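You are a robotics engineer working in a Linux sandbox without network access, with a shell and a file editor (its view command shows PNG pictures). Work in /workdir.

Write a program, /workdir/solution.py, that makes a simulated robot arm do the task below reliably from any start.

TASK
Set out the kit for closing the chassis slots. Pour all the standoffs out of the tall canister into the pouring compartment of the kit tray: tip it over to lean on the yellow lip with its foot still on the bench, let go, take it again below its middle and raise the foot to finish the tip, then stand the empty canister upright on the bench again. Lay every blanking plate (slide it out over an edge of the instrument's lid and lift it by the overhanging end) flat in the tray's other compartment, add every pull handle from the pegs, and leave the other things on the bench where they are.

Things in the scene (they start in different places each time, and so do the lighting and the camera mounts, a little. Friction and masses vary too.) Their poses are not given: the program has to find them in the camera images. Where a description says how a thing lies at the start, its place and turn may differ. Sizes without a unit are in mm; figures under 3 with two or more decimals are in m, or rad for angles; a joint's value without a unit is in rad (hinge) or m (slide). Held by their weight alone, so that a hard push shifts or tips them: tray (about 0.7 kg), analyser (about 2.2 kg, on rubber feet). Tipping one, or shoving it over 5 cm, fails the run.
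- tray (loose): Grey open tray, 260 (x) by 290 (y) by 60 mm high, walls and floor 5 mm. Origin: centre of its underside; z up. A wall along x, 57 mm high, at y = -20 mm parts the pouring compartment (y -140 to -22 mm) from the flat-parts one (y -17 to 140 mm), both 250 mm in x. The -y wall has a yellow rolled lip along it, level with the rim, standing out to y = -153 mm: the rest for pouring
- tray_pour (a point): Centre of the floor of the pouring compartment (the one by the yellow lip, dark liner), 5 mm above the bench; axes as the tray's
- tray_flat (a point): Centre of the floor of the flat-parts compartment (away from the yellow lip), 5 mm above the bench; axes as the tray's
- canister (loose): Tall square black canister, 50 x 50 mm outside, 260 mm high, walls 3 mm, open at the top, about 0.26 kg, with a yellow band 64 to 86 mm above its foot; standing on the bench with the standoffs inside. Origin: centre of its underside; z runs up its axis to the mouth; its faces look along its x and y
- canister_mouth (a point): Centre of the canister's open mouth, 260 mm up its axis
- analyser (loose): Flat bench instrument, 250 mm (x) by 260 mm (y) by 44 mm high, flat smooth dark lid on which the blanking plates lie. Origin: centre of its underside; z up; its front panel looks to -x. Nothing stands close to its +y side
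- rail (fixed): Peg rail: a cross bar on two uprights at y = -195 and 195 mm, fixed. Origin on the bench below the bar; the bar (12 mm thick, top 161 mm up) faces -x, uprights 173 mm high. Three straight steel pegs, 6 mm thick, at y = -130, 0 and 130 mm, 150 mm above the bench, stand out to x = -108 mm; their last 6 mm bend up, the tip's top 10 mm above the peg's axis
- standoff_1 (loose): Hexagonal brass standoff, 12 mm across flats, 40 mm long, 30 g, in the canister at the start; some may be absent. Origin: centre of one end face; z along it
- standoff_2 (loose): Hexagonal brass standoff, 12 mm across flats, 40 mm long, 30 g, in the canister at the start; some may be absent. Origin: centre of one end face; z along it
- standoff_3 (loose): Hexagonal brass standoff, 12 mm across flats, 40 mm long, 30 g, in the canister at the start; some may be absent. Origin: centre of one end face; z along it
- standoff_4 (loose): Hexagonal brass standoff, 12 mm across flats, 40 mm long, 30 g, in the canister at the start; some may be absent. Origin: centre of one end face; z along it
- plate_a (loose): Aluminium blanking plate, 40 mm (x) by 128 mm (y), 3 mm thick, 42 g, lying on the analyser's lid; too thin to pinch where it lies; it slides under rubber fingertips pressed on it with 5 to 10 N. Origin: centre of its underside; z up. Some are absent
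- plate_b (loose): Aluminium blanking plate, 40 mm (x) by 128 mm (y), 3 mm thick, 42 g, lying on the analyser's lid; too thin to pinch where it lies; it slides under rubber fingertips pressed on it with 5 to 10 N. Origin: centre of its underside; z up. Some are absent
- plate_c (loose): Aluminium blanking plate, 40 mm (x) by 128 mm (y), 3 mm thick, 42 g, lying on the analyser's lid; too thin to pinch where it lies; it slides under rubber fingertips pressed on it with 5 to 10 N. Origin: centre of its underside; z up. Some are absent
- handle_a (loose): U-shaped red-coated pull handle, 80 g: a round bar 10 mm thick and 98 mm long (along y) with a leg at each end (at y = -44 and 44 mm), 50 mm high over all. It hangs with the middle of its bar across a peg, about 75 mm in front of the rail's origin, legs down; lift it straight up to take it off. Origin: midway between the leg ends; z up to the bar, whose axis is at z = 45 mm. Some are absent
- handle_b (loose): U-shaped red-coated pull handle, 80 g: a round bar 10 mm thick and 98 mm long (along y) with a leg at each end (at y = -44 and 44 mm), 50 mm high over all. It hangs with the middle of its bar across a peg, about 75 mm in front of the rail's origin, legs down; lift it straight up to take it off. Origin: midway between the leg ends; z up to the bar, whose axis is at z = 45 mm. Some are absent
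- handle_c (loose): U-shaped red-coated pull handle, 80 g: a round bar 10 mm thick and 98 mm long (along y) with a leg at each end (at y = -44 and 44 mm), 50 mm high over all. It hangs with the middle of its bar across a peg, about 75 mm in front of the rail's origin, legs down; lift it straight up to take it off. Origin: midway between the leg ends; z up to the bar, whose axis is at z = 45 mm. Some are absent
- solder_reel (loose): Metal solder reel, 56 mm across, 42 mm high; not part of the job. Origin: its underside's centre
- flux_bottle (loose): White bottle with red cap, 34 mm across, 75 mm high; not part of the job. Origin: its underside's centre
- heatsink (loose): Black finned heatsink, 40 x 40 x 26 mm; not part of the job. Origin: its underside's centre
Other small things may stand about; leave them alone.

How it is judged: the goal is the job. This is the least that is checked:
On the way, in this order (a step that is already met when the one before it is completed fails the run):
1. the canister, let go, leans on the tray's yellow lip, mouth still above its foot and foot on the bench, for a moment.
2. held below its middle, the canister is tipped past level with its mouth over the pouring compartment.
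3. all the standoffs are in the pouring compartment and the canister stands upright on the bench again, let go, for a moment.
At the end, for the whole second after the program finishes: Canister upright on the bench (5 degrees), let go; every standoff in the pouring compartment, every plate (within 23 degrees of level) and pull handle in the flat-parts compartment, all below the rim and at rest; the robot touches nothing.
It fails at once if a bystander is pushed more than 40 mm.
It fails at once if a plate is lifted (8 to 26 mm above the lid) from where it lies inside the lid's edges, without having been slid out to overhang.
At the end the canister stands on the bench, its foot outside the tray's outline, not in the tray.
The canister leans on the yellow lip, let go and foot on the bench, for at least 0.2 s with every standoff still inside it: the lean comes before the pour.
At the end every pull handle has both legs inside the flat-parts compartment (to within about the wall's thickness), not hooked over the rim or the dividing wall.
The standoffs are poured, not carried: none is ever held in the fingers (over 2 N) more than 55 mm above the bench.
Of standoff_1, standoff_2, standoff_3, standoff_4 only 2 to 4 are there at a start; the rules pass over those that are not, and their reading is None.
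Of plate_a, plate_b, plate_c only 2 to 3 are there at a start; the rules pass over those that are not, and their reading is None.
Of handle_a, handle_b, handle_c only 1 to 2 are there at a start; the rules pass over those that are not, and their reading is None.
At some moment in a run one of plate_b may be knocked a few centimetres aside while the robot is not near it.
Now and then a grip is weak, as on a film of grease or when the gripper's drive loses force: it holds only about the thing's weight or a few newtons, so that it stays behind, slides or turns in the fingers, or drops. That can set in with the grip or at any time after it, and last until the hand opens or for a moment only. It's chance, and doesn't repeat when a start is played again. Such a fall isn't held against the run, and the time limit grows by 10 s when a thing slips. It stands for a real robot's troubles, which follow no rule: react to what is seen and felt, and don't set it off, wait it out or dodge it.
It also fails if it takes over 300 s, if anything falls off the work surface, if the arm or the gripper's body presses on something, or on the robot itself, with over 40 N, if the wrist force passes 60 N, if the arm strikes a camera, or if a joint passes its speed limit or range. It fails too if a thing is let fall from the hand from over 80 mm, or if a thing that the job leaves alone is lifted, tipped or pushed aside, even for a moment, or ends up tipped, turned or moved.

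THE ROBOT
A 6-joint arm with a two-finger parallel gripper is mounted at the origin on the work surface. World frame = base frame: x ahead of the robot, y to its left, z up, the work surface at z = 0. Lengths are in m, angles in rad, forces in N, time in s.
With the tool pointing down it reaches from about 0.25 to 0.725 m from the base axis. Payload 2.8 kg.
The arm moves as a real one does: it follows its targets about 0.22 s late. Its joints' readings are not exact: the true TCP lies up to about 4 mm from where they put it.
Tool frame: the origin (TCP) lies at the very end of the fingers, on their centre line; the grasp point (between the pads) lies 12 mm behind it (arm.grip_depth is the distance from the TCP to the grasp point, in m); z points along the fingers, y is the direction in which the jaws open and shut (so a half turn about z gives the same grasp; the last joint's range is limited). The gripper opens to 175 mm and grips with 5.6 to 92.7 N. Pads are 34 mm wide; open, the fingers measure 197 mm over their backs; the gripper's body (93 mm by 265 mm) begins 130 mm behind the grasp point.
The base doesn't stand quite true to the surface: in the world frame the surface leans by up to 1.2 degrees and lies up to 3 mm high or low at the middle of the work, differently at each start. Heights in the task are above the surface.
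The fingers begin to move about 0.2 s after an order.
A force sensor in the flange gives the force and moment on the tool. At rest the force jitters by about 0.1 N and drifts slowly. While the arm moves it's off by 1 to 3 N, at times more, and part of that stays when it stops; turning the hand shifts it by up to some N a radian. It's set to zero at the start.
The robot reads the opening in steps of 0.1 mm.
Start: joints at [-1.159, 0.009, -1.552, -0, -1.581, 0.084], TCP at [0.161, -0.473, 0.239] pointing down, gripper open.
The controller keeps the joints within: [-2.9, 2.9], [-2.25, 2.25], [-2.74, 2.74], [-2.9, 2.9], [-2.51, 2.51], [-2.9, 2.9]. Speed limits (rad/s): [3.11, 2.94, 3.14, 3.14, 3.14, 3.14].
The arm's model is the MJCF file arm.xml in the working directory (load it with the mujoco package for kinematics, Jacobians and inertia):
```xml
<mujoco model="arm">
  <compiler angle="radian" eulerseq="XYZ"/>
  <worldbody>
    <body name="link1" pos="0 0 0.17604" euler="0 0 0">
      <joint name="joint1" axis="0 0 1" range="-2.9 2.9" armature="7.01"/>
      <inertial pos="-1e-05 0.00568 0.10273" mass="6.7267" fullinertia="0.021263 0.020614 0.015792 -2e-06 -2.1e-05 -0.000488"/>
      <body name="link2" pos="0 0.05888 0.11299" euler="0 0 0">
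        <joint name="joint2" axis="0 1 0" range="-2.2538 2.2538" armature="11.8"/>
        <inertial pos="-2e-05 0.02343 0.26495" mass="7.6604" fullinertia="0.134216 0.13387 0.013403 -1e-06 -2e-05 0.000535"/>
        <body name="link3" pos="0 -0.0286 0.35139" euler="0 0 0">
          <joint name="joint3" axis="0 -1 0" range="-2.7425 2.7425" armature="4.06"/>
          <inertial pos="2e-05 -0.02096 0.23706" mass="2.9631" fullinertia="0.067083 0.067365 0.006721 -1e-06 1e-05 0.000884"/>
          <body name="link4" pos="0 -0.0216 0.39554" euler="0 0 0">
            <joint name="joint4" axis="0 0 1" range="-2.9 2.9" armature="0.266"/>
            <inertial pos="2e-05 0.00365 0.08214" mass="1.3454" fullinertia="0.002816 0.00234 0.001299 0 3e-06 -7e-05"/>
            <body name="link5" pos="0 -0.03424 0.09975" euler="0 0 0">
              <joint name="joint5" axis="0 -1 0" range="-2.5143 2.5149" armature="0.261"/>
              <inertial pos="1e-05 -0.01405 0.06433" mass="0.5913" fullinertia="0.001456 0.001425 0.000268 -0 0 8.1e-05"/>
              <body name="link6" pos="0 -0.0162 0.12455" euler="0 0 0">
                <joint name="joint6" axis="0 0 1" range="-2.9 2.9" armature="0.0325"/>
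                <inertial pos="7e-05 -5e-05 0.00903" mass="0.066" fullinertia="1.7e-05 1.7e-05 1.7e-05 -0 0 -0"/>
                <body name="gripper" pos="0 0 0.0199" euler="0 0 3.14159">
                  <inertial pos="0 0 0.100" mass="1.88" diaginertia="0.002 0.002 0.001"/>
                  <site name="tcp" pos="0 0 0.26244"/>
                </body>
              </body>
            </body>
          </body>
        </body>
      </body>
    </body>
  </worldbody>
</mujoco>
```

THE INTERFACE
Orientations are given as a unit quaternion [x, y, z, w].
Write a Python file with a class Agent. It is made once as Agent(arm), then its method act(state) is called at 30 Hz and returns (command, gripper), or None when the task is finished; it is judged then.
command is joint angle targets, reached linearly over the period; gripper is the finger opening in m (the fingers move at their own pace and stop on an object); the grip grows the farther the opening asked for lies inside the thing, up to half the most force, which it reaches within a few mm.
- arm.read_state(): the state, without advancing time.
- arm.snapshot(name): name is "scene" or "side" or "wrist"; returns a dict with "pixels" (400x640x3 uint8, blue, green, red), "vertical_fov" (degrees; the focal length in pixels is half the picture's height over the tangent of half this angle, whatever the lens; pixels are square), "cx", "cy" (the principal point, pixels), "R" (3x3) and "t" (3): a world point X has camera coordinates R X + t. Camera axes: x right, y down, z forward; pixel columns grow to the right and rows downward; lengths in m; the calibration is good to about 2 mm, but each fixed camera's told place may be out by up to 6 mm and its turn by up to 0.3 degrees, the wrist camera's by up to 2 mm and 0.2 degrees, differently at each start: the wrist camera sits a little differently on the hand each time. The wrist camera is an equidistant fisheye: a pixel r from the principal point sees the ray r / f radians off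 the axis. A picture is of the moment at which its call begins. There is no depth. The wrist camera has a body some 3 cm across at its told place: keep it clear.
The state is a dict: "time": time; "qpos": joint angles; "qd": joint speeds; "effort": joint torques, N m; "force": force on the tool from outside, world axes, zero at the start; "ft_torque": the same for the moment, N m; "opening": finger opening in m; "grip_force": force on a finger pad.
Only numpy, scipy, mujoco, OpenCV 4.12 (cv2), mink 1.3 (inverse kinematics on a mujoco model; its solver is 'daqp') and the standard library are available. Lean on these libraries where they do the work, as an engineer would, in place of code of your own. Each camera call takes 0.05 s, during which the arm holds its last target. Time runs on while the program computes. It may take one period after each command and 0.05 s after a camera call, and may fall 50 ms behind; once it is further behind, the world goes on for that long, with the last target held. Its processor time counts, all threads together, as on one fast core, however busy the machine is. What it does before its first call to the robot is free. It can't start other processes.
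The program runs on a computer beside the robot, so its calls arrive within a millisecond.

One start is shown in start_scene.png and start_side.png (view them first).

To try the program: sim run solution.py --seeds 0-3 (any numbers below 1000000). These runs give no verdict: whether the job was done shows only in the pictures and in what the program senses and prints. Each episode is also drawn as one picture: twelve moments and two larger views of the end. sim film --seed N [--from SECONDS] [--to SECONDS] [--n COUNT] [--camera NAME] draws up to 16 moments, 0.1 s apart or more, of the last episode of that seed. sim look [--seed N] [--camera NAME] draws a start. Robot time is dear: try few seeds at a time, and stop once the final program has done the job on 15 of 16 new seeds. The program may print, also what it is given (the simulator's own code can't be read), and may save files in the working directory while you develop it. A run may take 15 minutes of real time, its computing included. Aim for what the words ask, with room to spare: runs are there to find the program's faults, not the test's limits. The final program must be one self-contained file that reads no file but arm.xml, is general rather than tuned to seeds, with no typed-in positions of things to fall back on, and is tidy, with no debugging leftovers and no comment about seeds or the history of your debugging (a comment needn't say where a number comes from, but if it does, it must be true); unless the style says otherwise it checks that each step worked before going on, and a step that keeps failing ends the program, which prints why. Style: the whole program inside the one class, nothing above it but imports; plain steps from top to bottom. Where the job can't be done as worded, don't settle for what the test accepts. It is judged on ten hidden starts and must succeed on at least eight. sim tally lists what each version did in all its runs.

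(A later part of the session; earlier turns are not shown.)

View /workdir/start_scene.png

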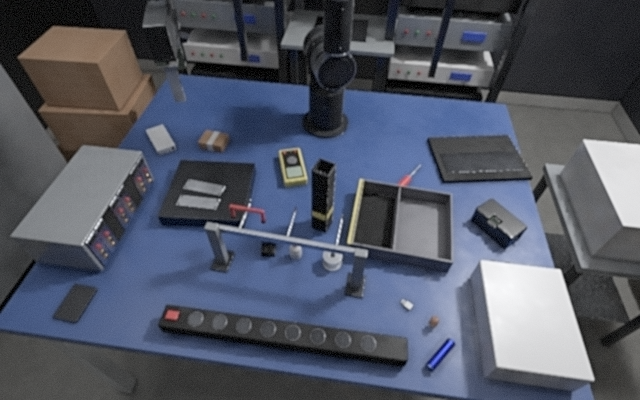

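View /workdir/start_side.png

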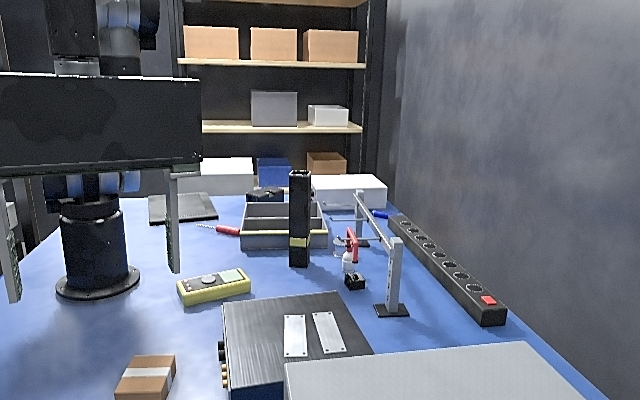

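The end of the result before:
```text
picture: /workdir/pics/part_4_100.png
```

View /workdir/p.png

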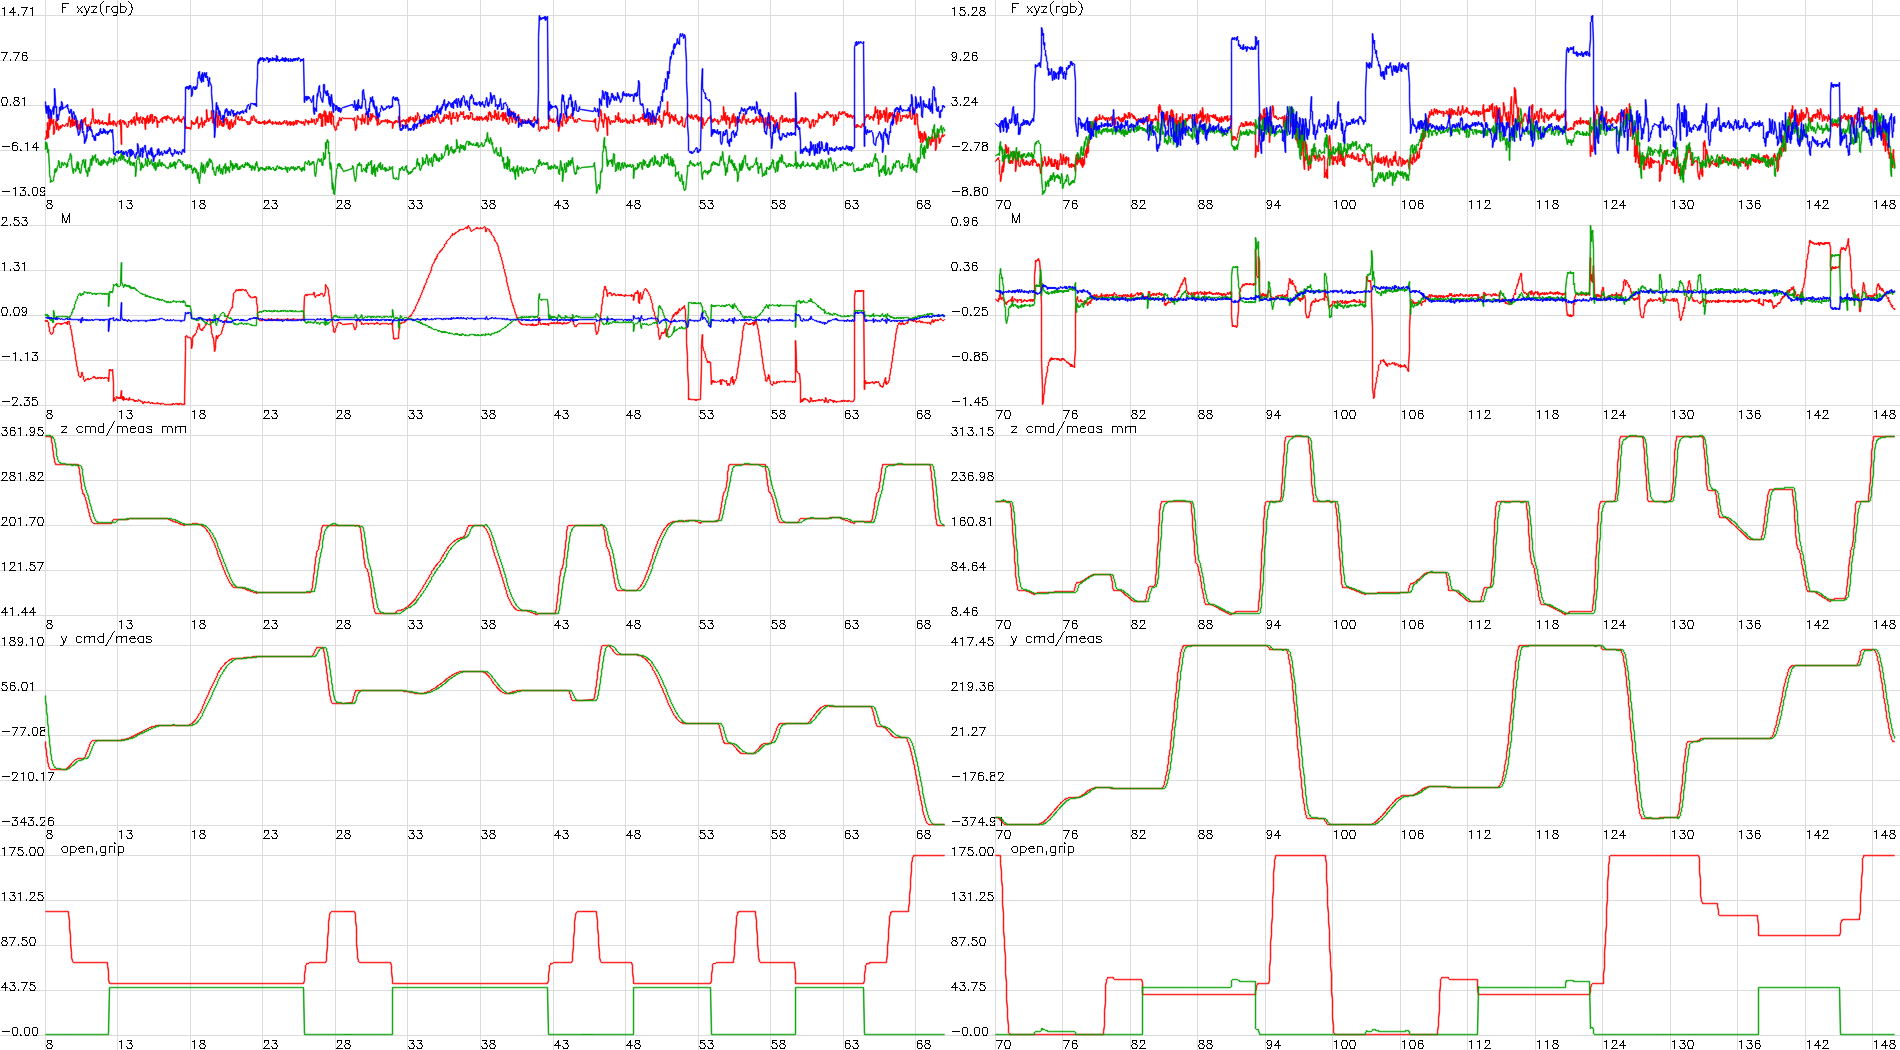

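```bash
cd /workdir; sim run solution.py --seeds 107-111; sim tally | tail -2
```

```text
seed 107: ran (147.5 s, 4.18 s of it while the program computed)
  peaks (forces smoothed over 0.04 s; joint_speed as a share of its limit): {'wrist_N': 14.76, 'joint_speed': 0.73}
  printed:
    The kit is set out.
seed 108: ran (164.56 s, 3.82 s of it while the program computed)
  peaks (forces smoothed over 0.04 s; joint_speed as a share of its limit): {'wrist_N': 16.06, 'joint_speed': 0.73}
  printed:
    The kit is set out.
seed 109: ran (177.71 s, 4.88 s of it while the program computed)
  peaks (forces smoothed over 0.04 s; joint_speed as a share of its limit): {'wrist_N': 23.95, 'joint_speed': 0.73}
  printed:
    The kit is set out.
seed 110: ran (197.89 s, 4.08 s of it while the program computed)
  peaks (forces smoothed over 0.04 s; joint_speed as a share of its limit): {'wrist_N': 15.5, 'joint_speed': 0.73}
  printed:
    The kit is set out.
seed 111: ran (166.94 s, 4.41 s of it while the program computed)
  peaks (forces smoothed over 0.04 s; joint_speed as a share of its limit): {'wrist_N': 14.94, 'joint_speed': 0.73}
  printed:
    The kit is set out.
seed 107 drawn, picture: /workdir/pics/film_52_107.png
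seed 108 drawn, picture: /workdir/pics/film_52_108.png
seed 109 drawn, picture: /workdir/pics/film_52_109.png
seed 110 drawn, picture: /workdir/pics/film_52_110.png
seed 111 drawn, picture: /workdir/pics/film_52_111.png
5 run
version 13, solution.py as it stands: 9 runs, on seeds 102,104-111; peak wrist force 25 N, highest fall 42 mm, largest shift of a thing to be left alone 0 mm
version 14, dev/dbg.py: 1 runs, on seeds 106; peak wrist force 16 N, highest fall 29 mm, largest shift of a thing to be left alone 0 mm
```

View /workdir/pics/film_52_107.png

View /workdir/pics/film_52_108.png

View /workdir/pics/film_52_109.png

View /workdir/pics/film_52_110.png

View /workdir/pics/film_52_111.png

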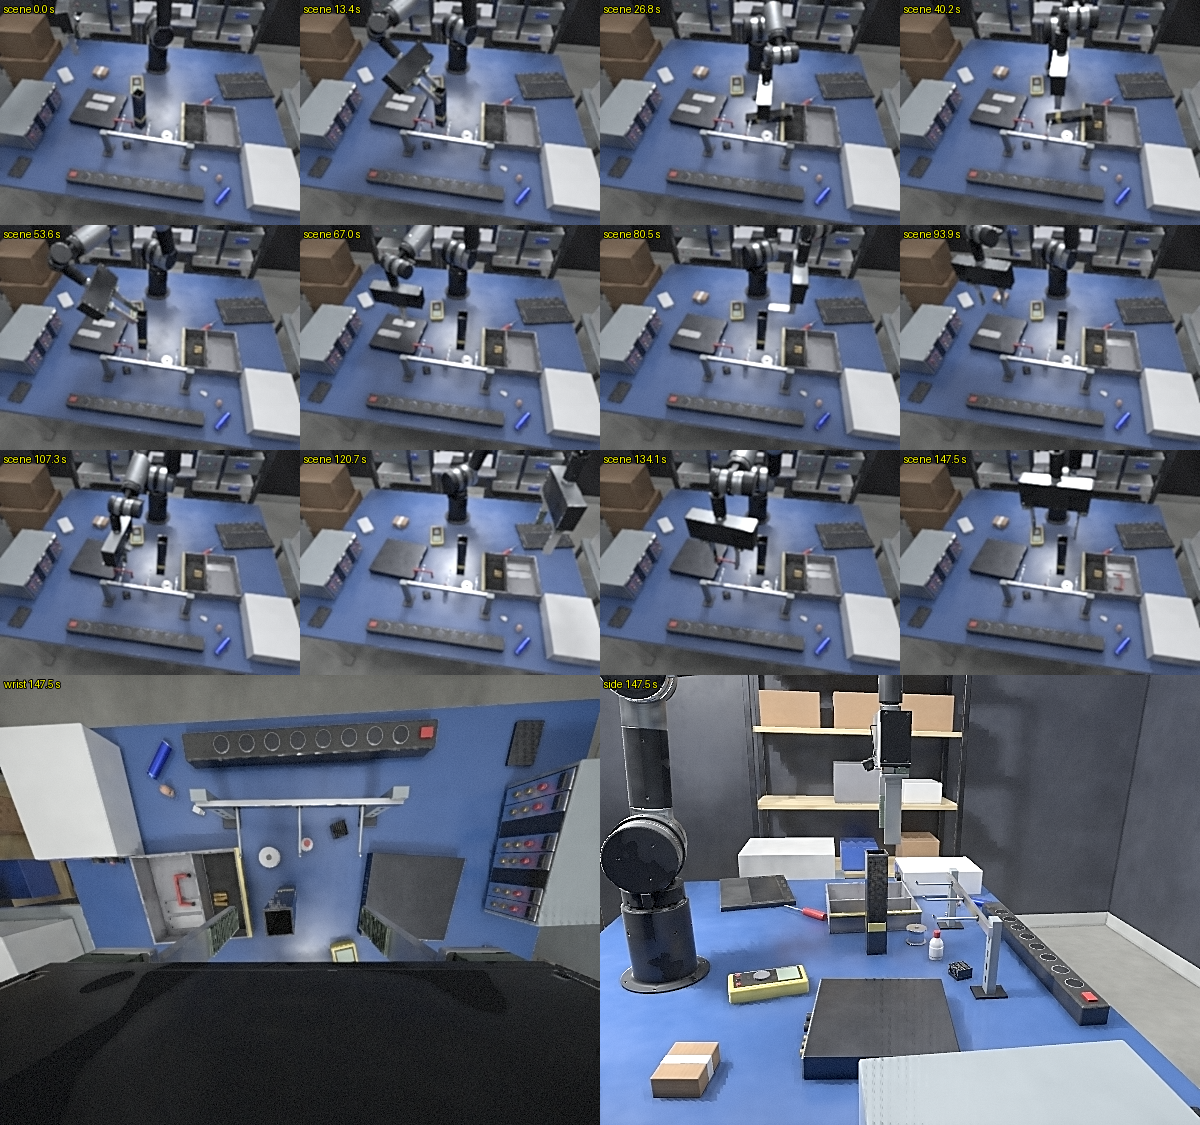

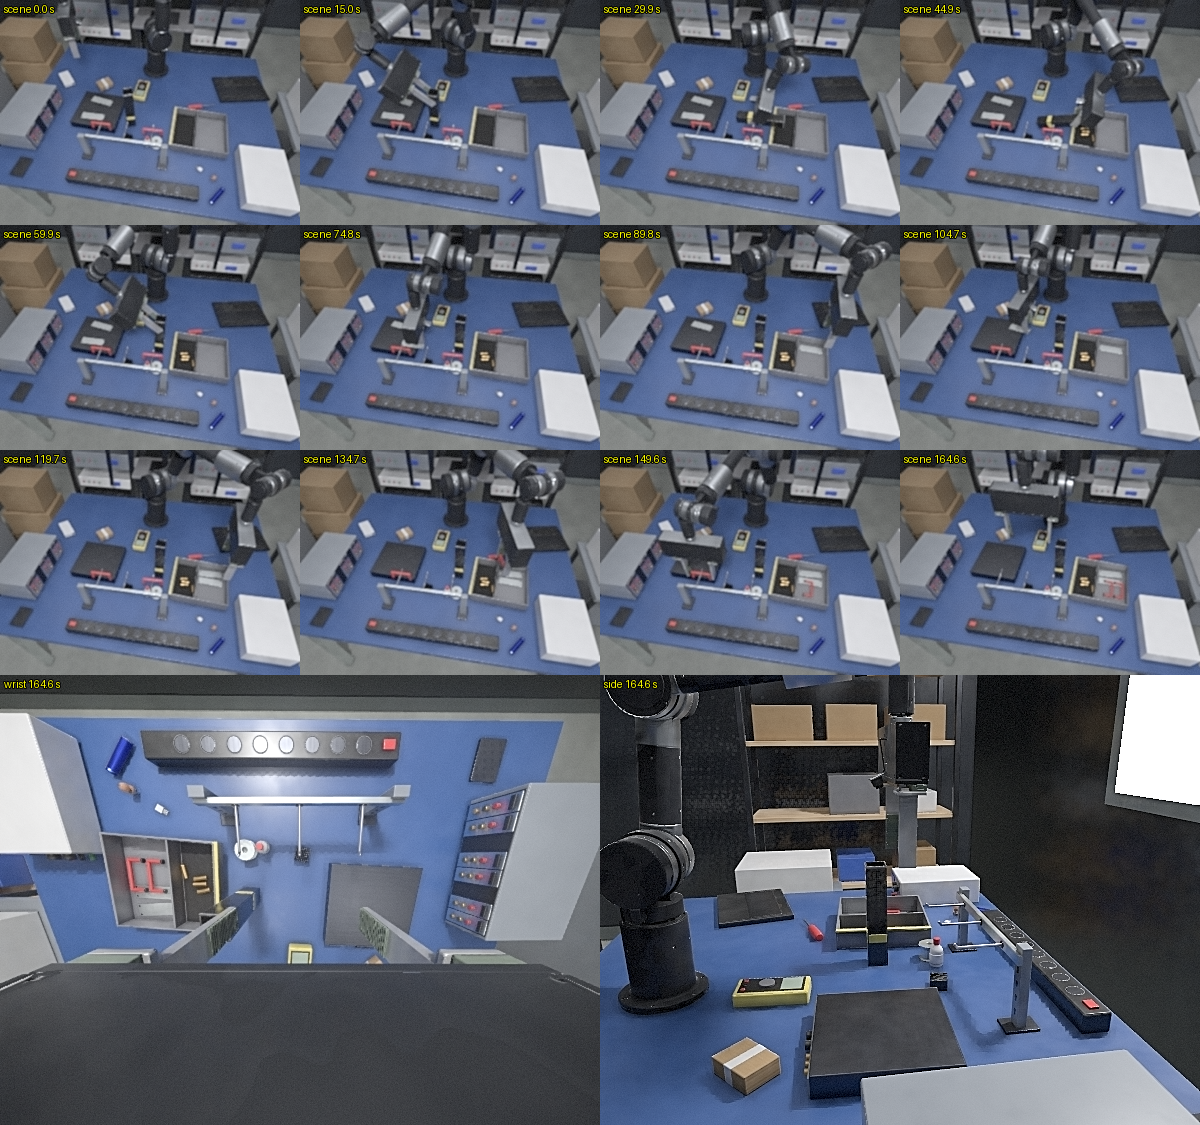

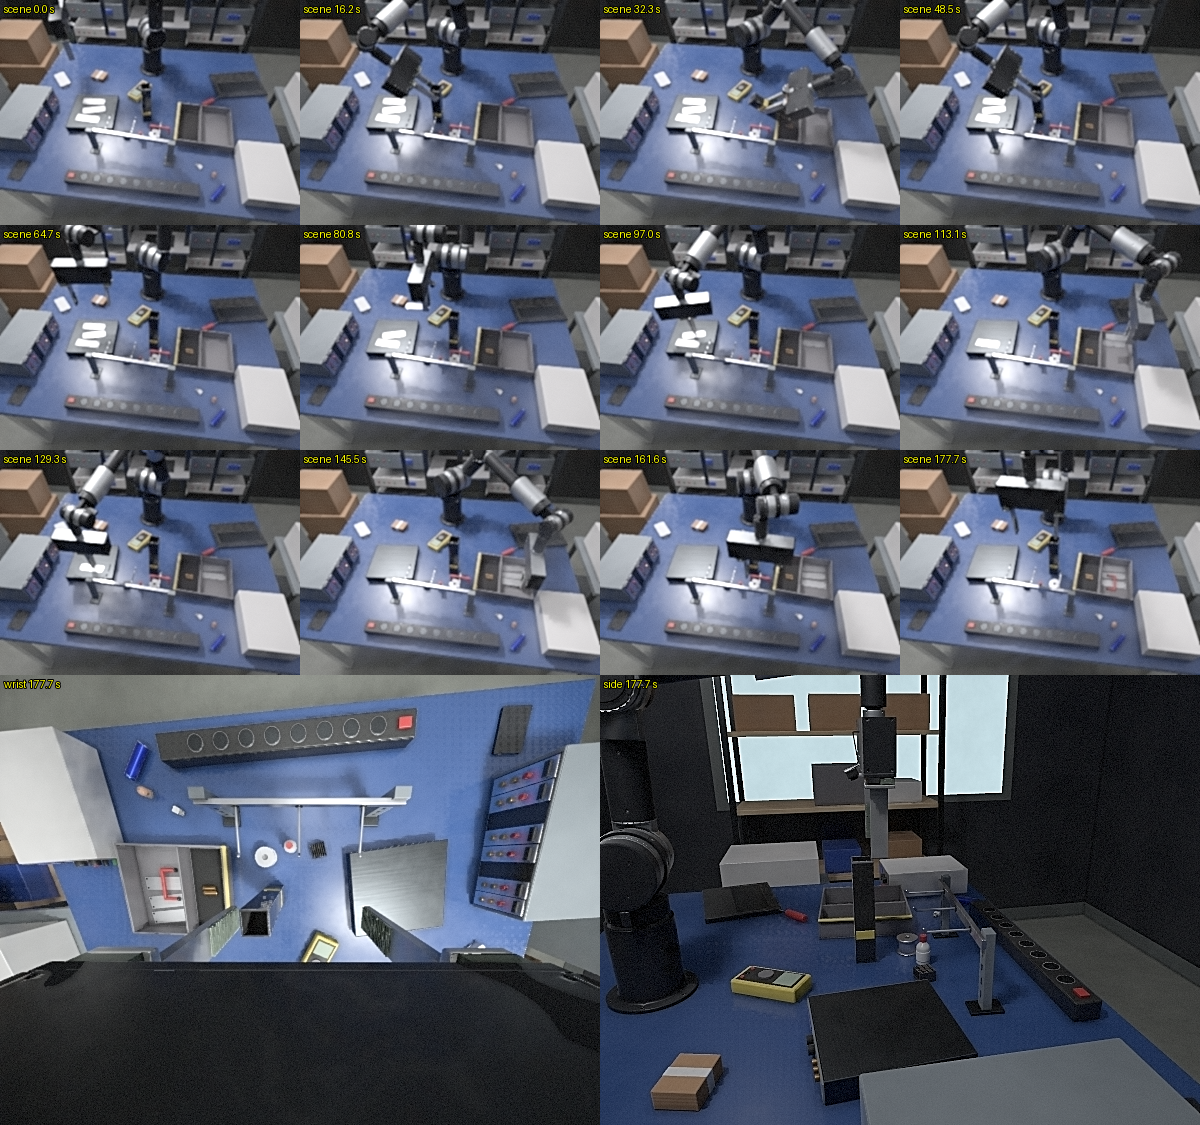

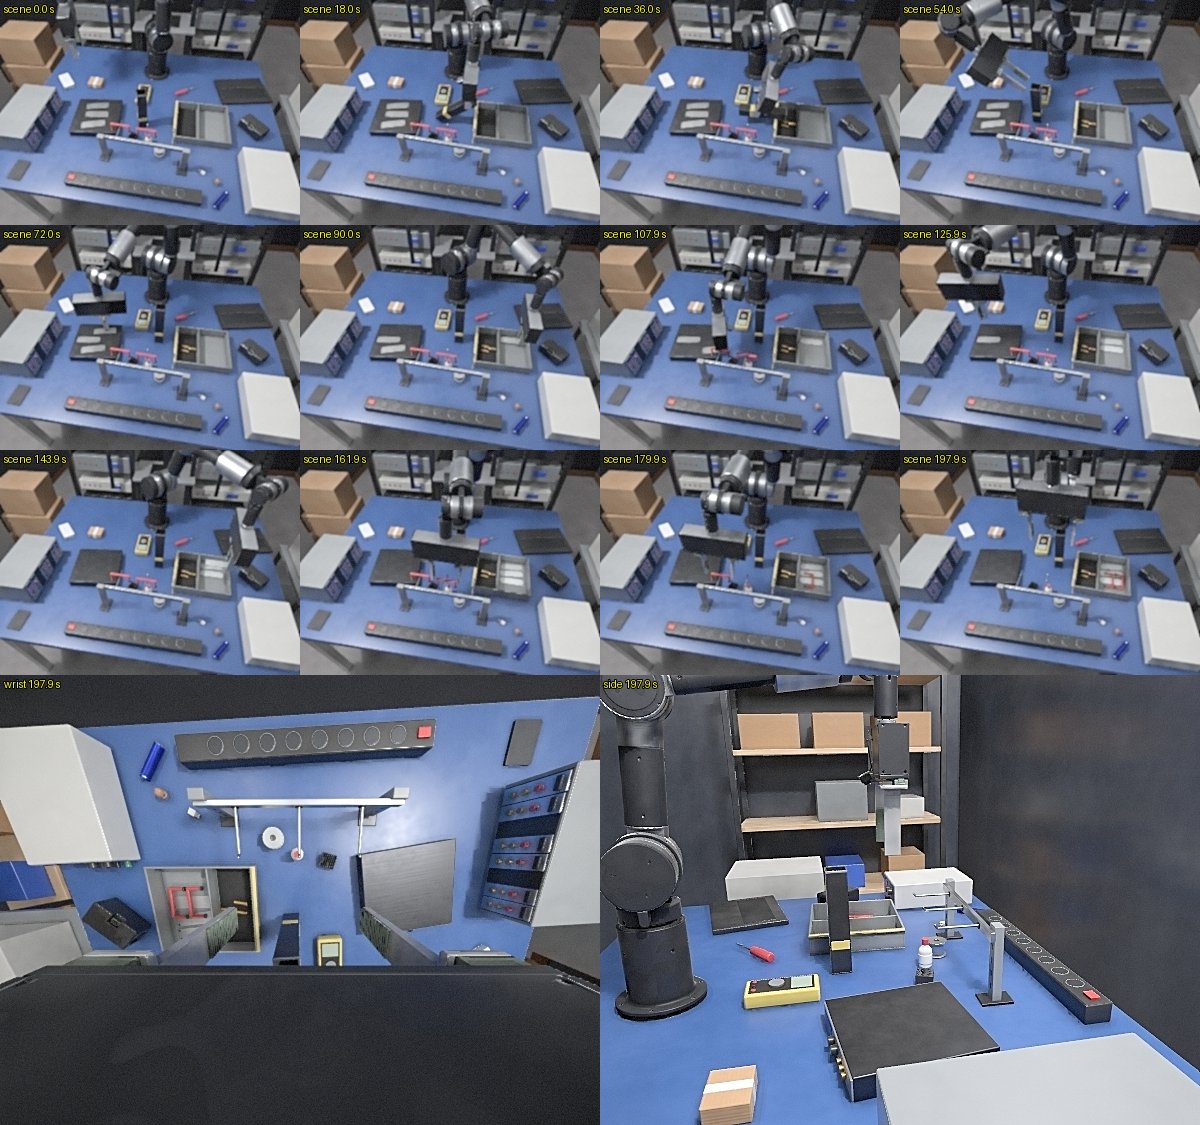

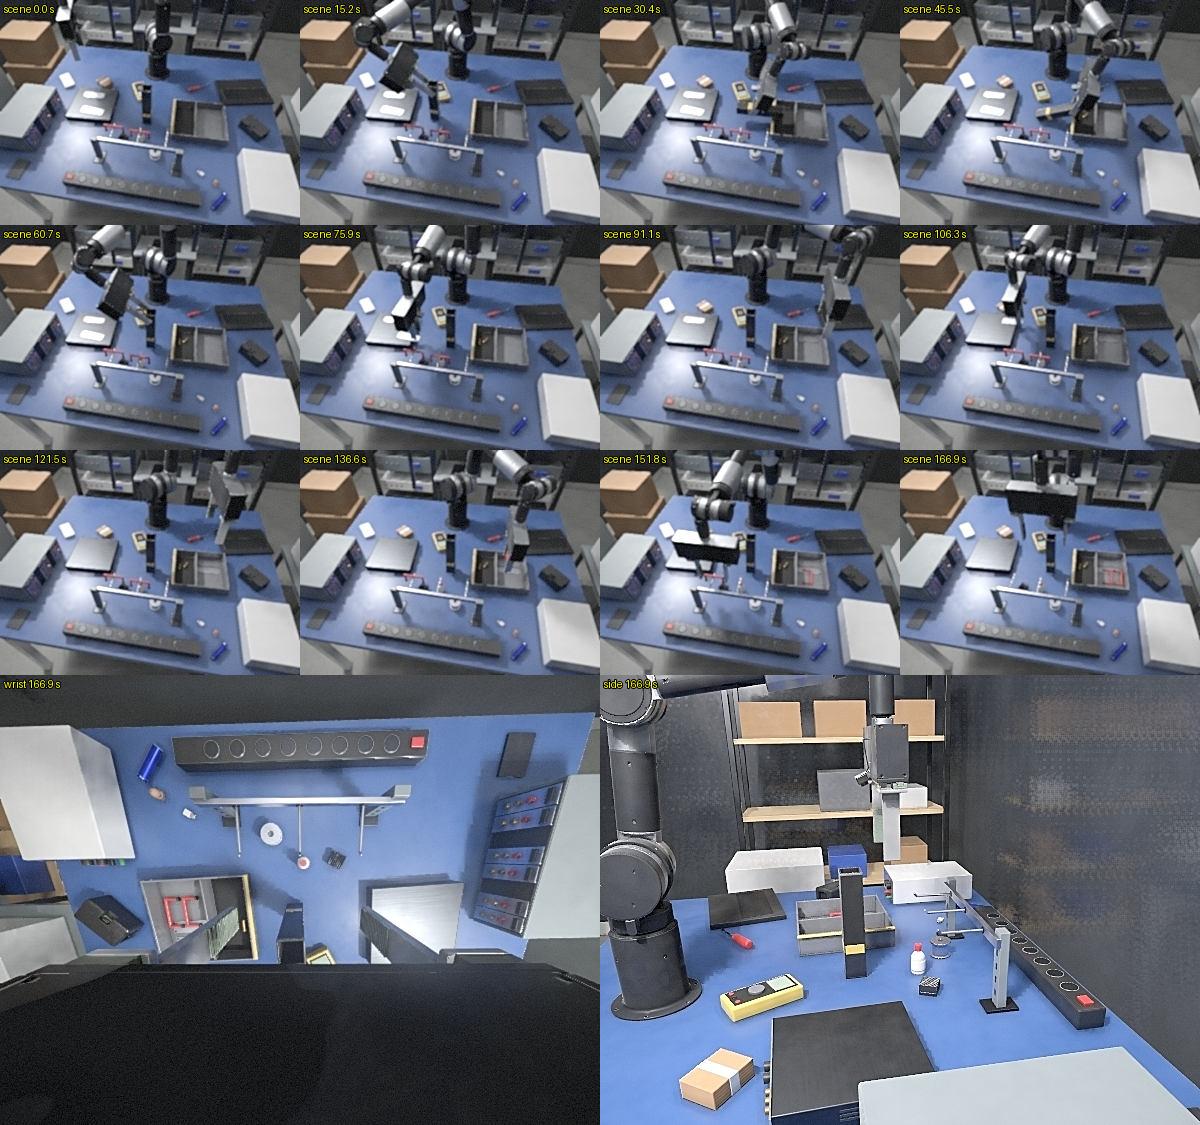

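```bash
cd /workdir; sim film --seed 110 --from 192 --to 194.5 --n 4 --camera wrist; sim film --seed 111 --from 161 --to 163.5 --n 4 --camera wrist; sim run solution.py --seeds 112-115; sim tally | tail -2
```

```text
picture: /workdir/pics/part_5_110.png
picture: /workdir/pics/part_6_111.png
seed 112: ran (151.83 s, 4.98 s of it while the program computed)
  peaks (forces smoothed over 0.04 s; joint_speed as a share of its limit): {'wrist_N': 43.46, 'joint_speed': 0.73}
  printed:
    The kit is set out.
seed 113: ran (177.82 s, 5.29 s of it while the program computed)
  peaks (forces smoothed over 0.04 s; joint_speed as a share of its limit): {'wrist_N': 13.97, 'joint_speed': 0.73}
  printed:
    The kit is set out.
seed 114: ran (193.09 s, 4.88 s of it while the program computed)
  peaks (forces smoothed over 0.04 s; joint_speed as a share of its limit): {'wrist_N': 24.51, 'joint_speed': 0.73}
  printed:
    The kit is set out.
seed 115: ran (190.47 s, 4.32 s of it while the program computed)
  peaks (forces smoothed over 0.04 s; joint_speed as a share of its limit): {'wrist_N': 22.5, 'joint_speed': 0.73}
  printed:
    The kit is set out.
seed 112 drawn, picture: /workdir/pics/film_56_112.png
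seed 113 drawn, picture: /workdir/pics/film_56_113.png
seed 114 drawn, picture: /workdir/pics/film_56_114.png
seed 115 drawn, picture: /workdir/pics/film_56_115.png
4 run
version 13, solution.py as it stands: 13 runs, on seeds 102,104-115; peak wrist force 44 N, highest fall 43 mm, largest shift of a thing to be left alone 0 mm
version 14, dev/dbg.py: 1 runs, on seeds 106; peak wrist force 16 N, highest fall 29 mm, largest shift of a thing to be left alone 0 mm
```

View /workdir/pics/part_5_110.png

View /workdir/pics/part_6_111.png

View /workdir/pics/film_56_112.png

View /workdir/pics/film_56_113.png

View /workdir/pics/film_56_114.png

View /workdir/pics/film_56_115.png

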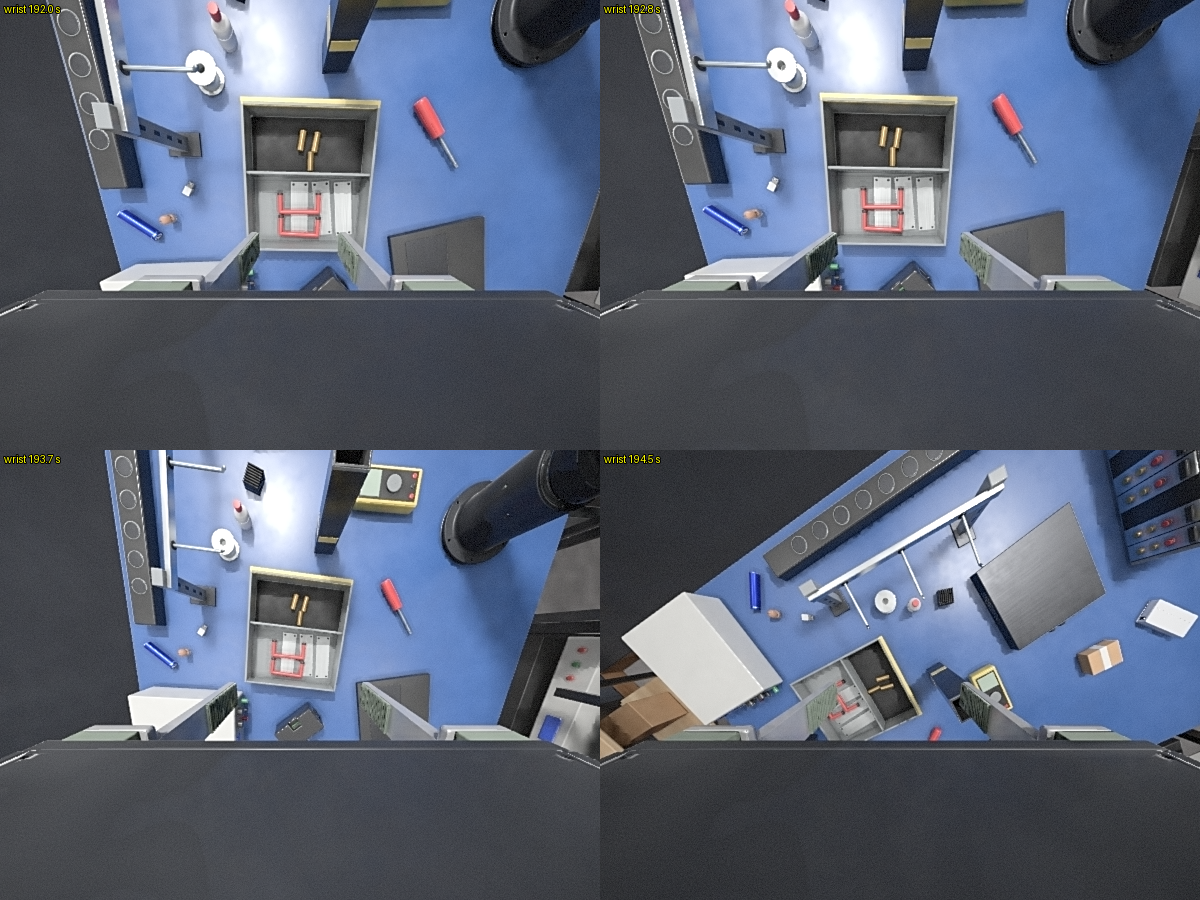

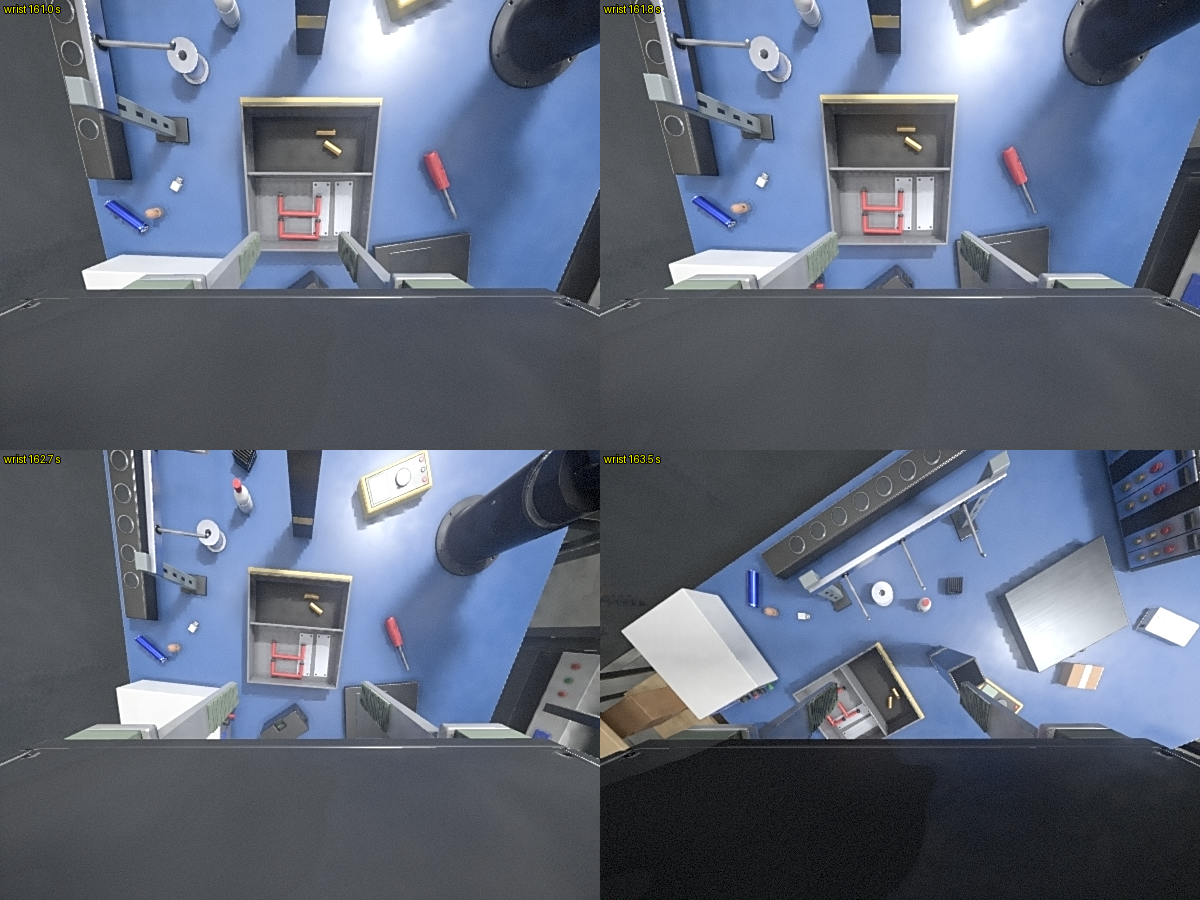

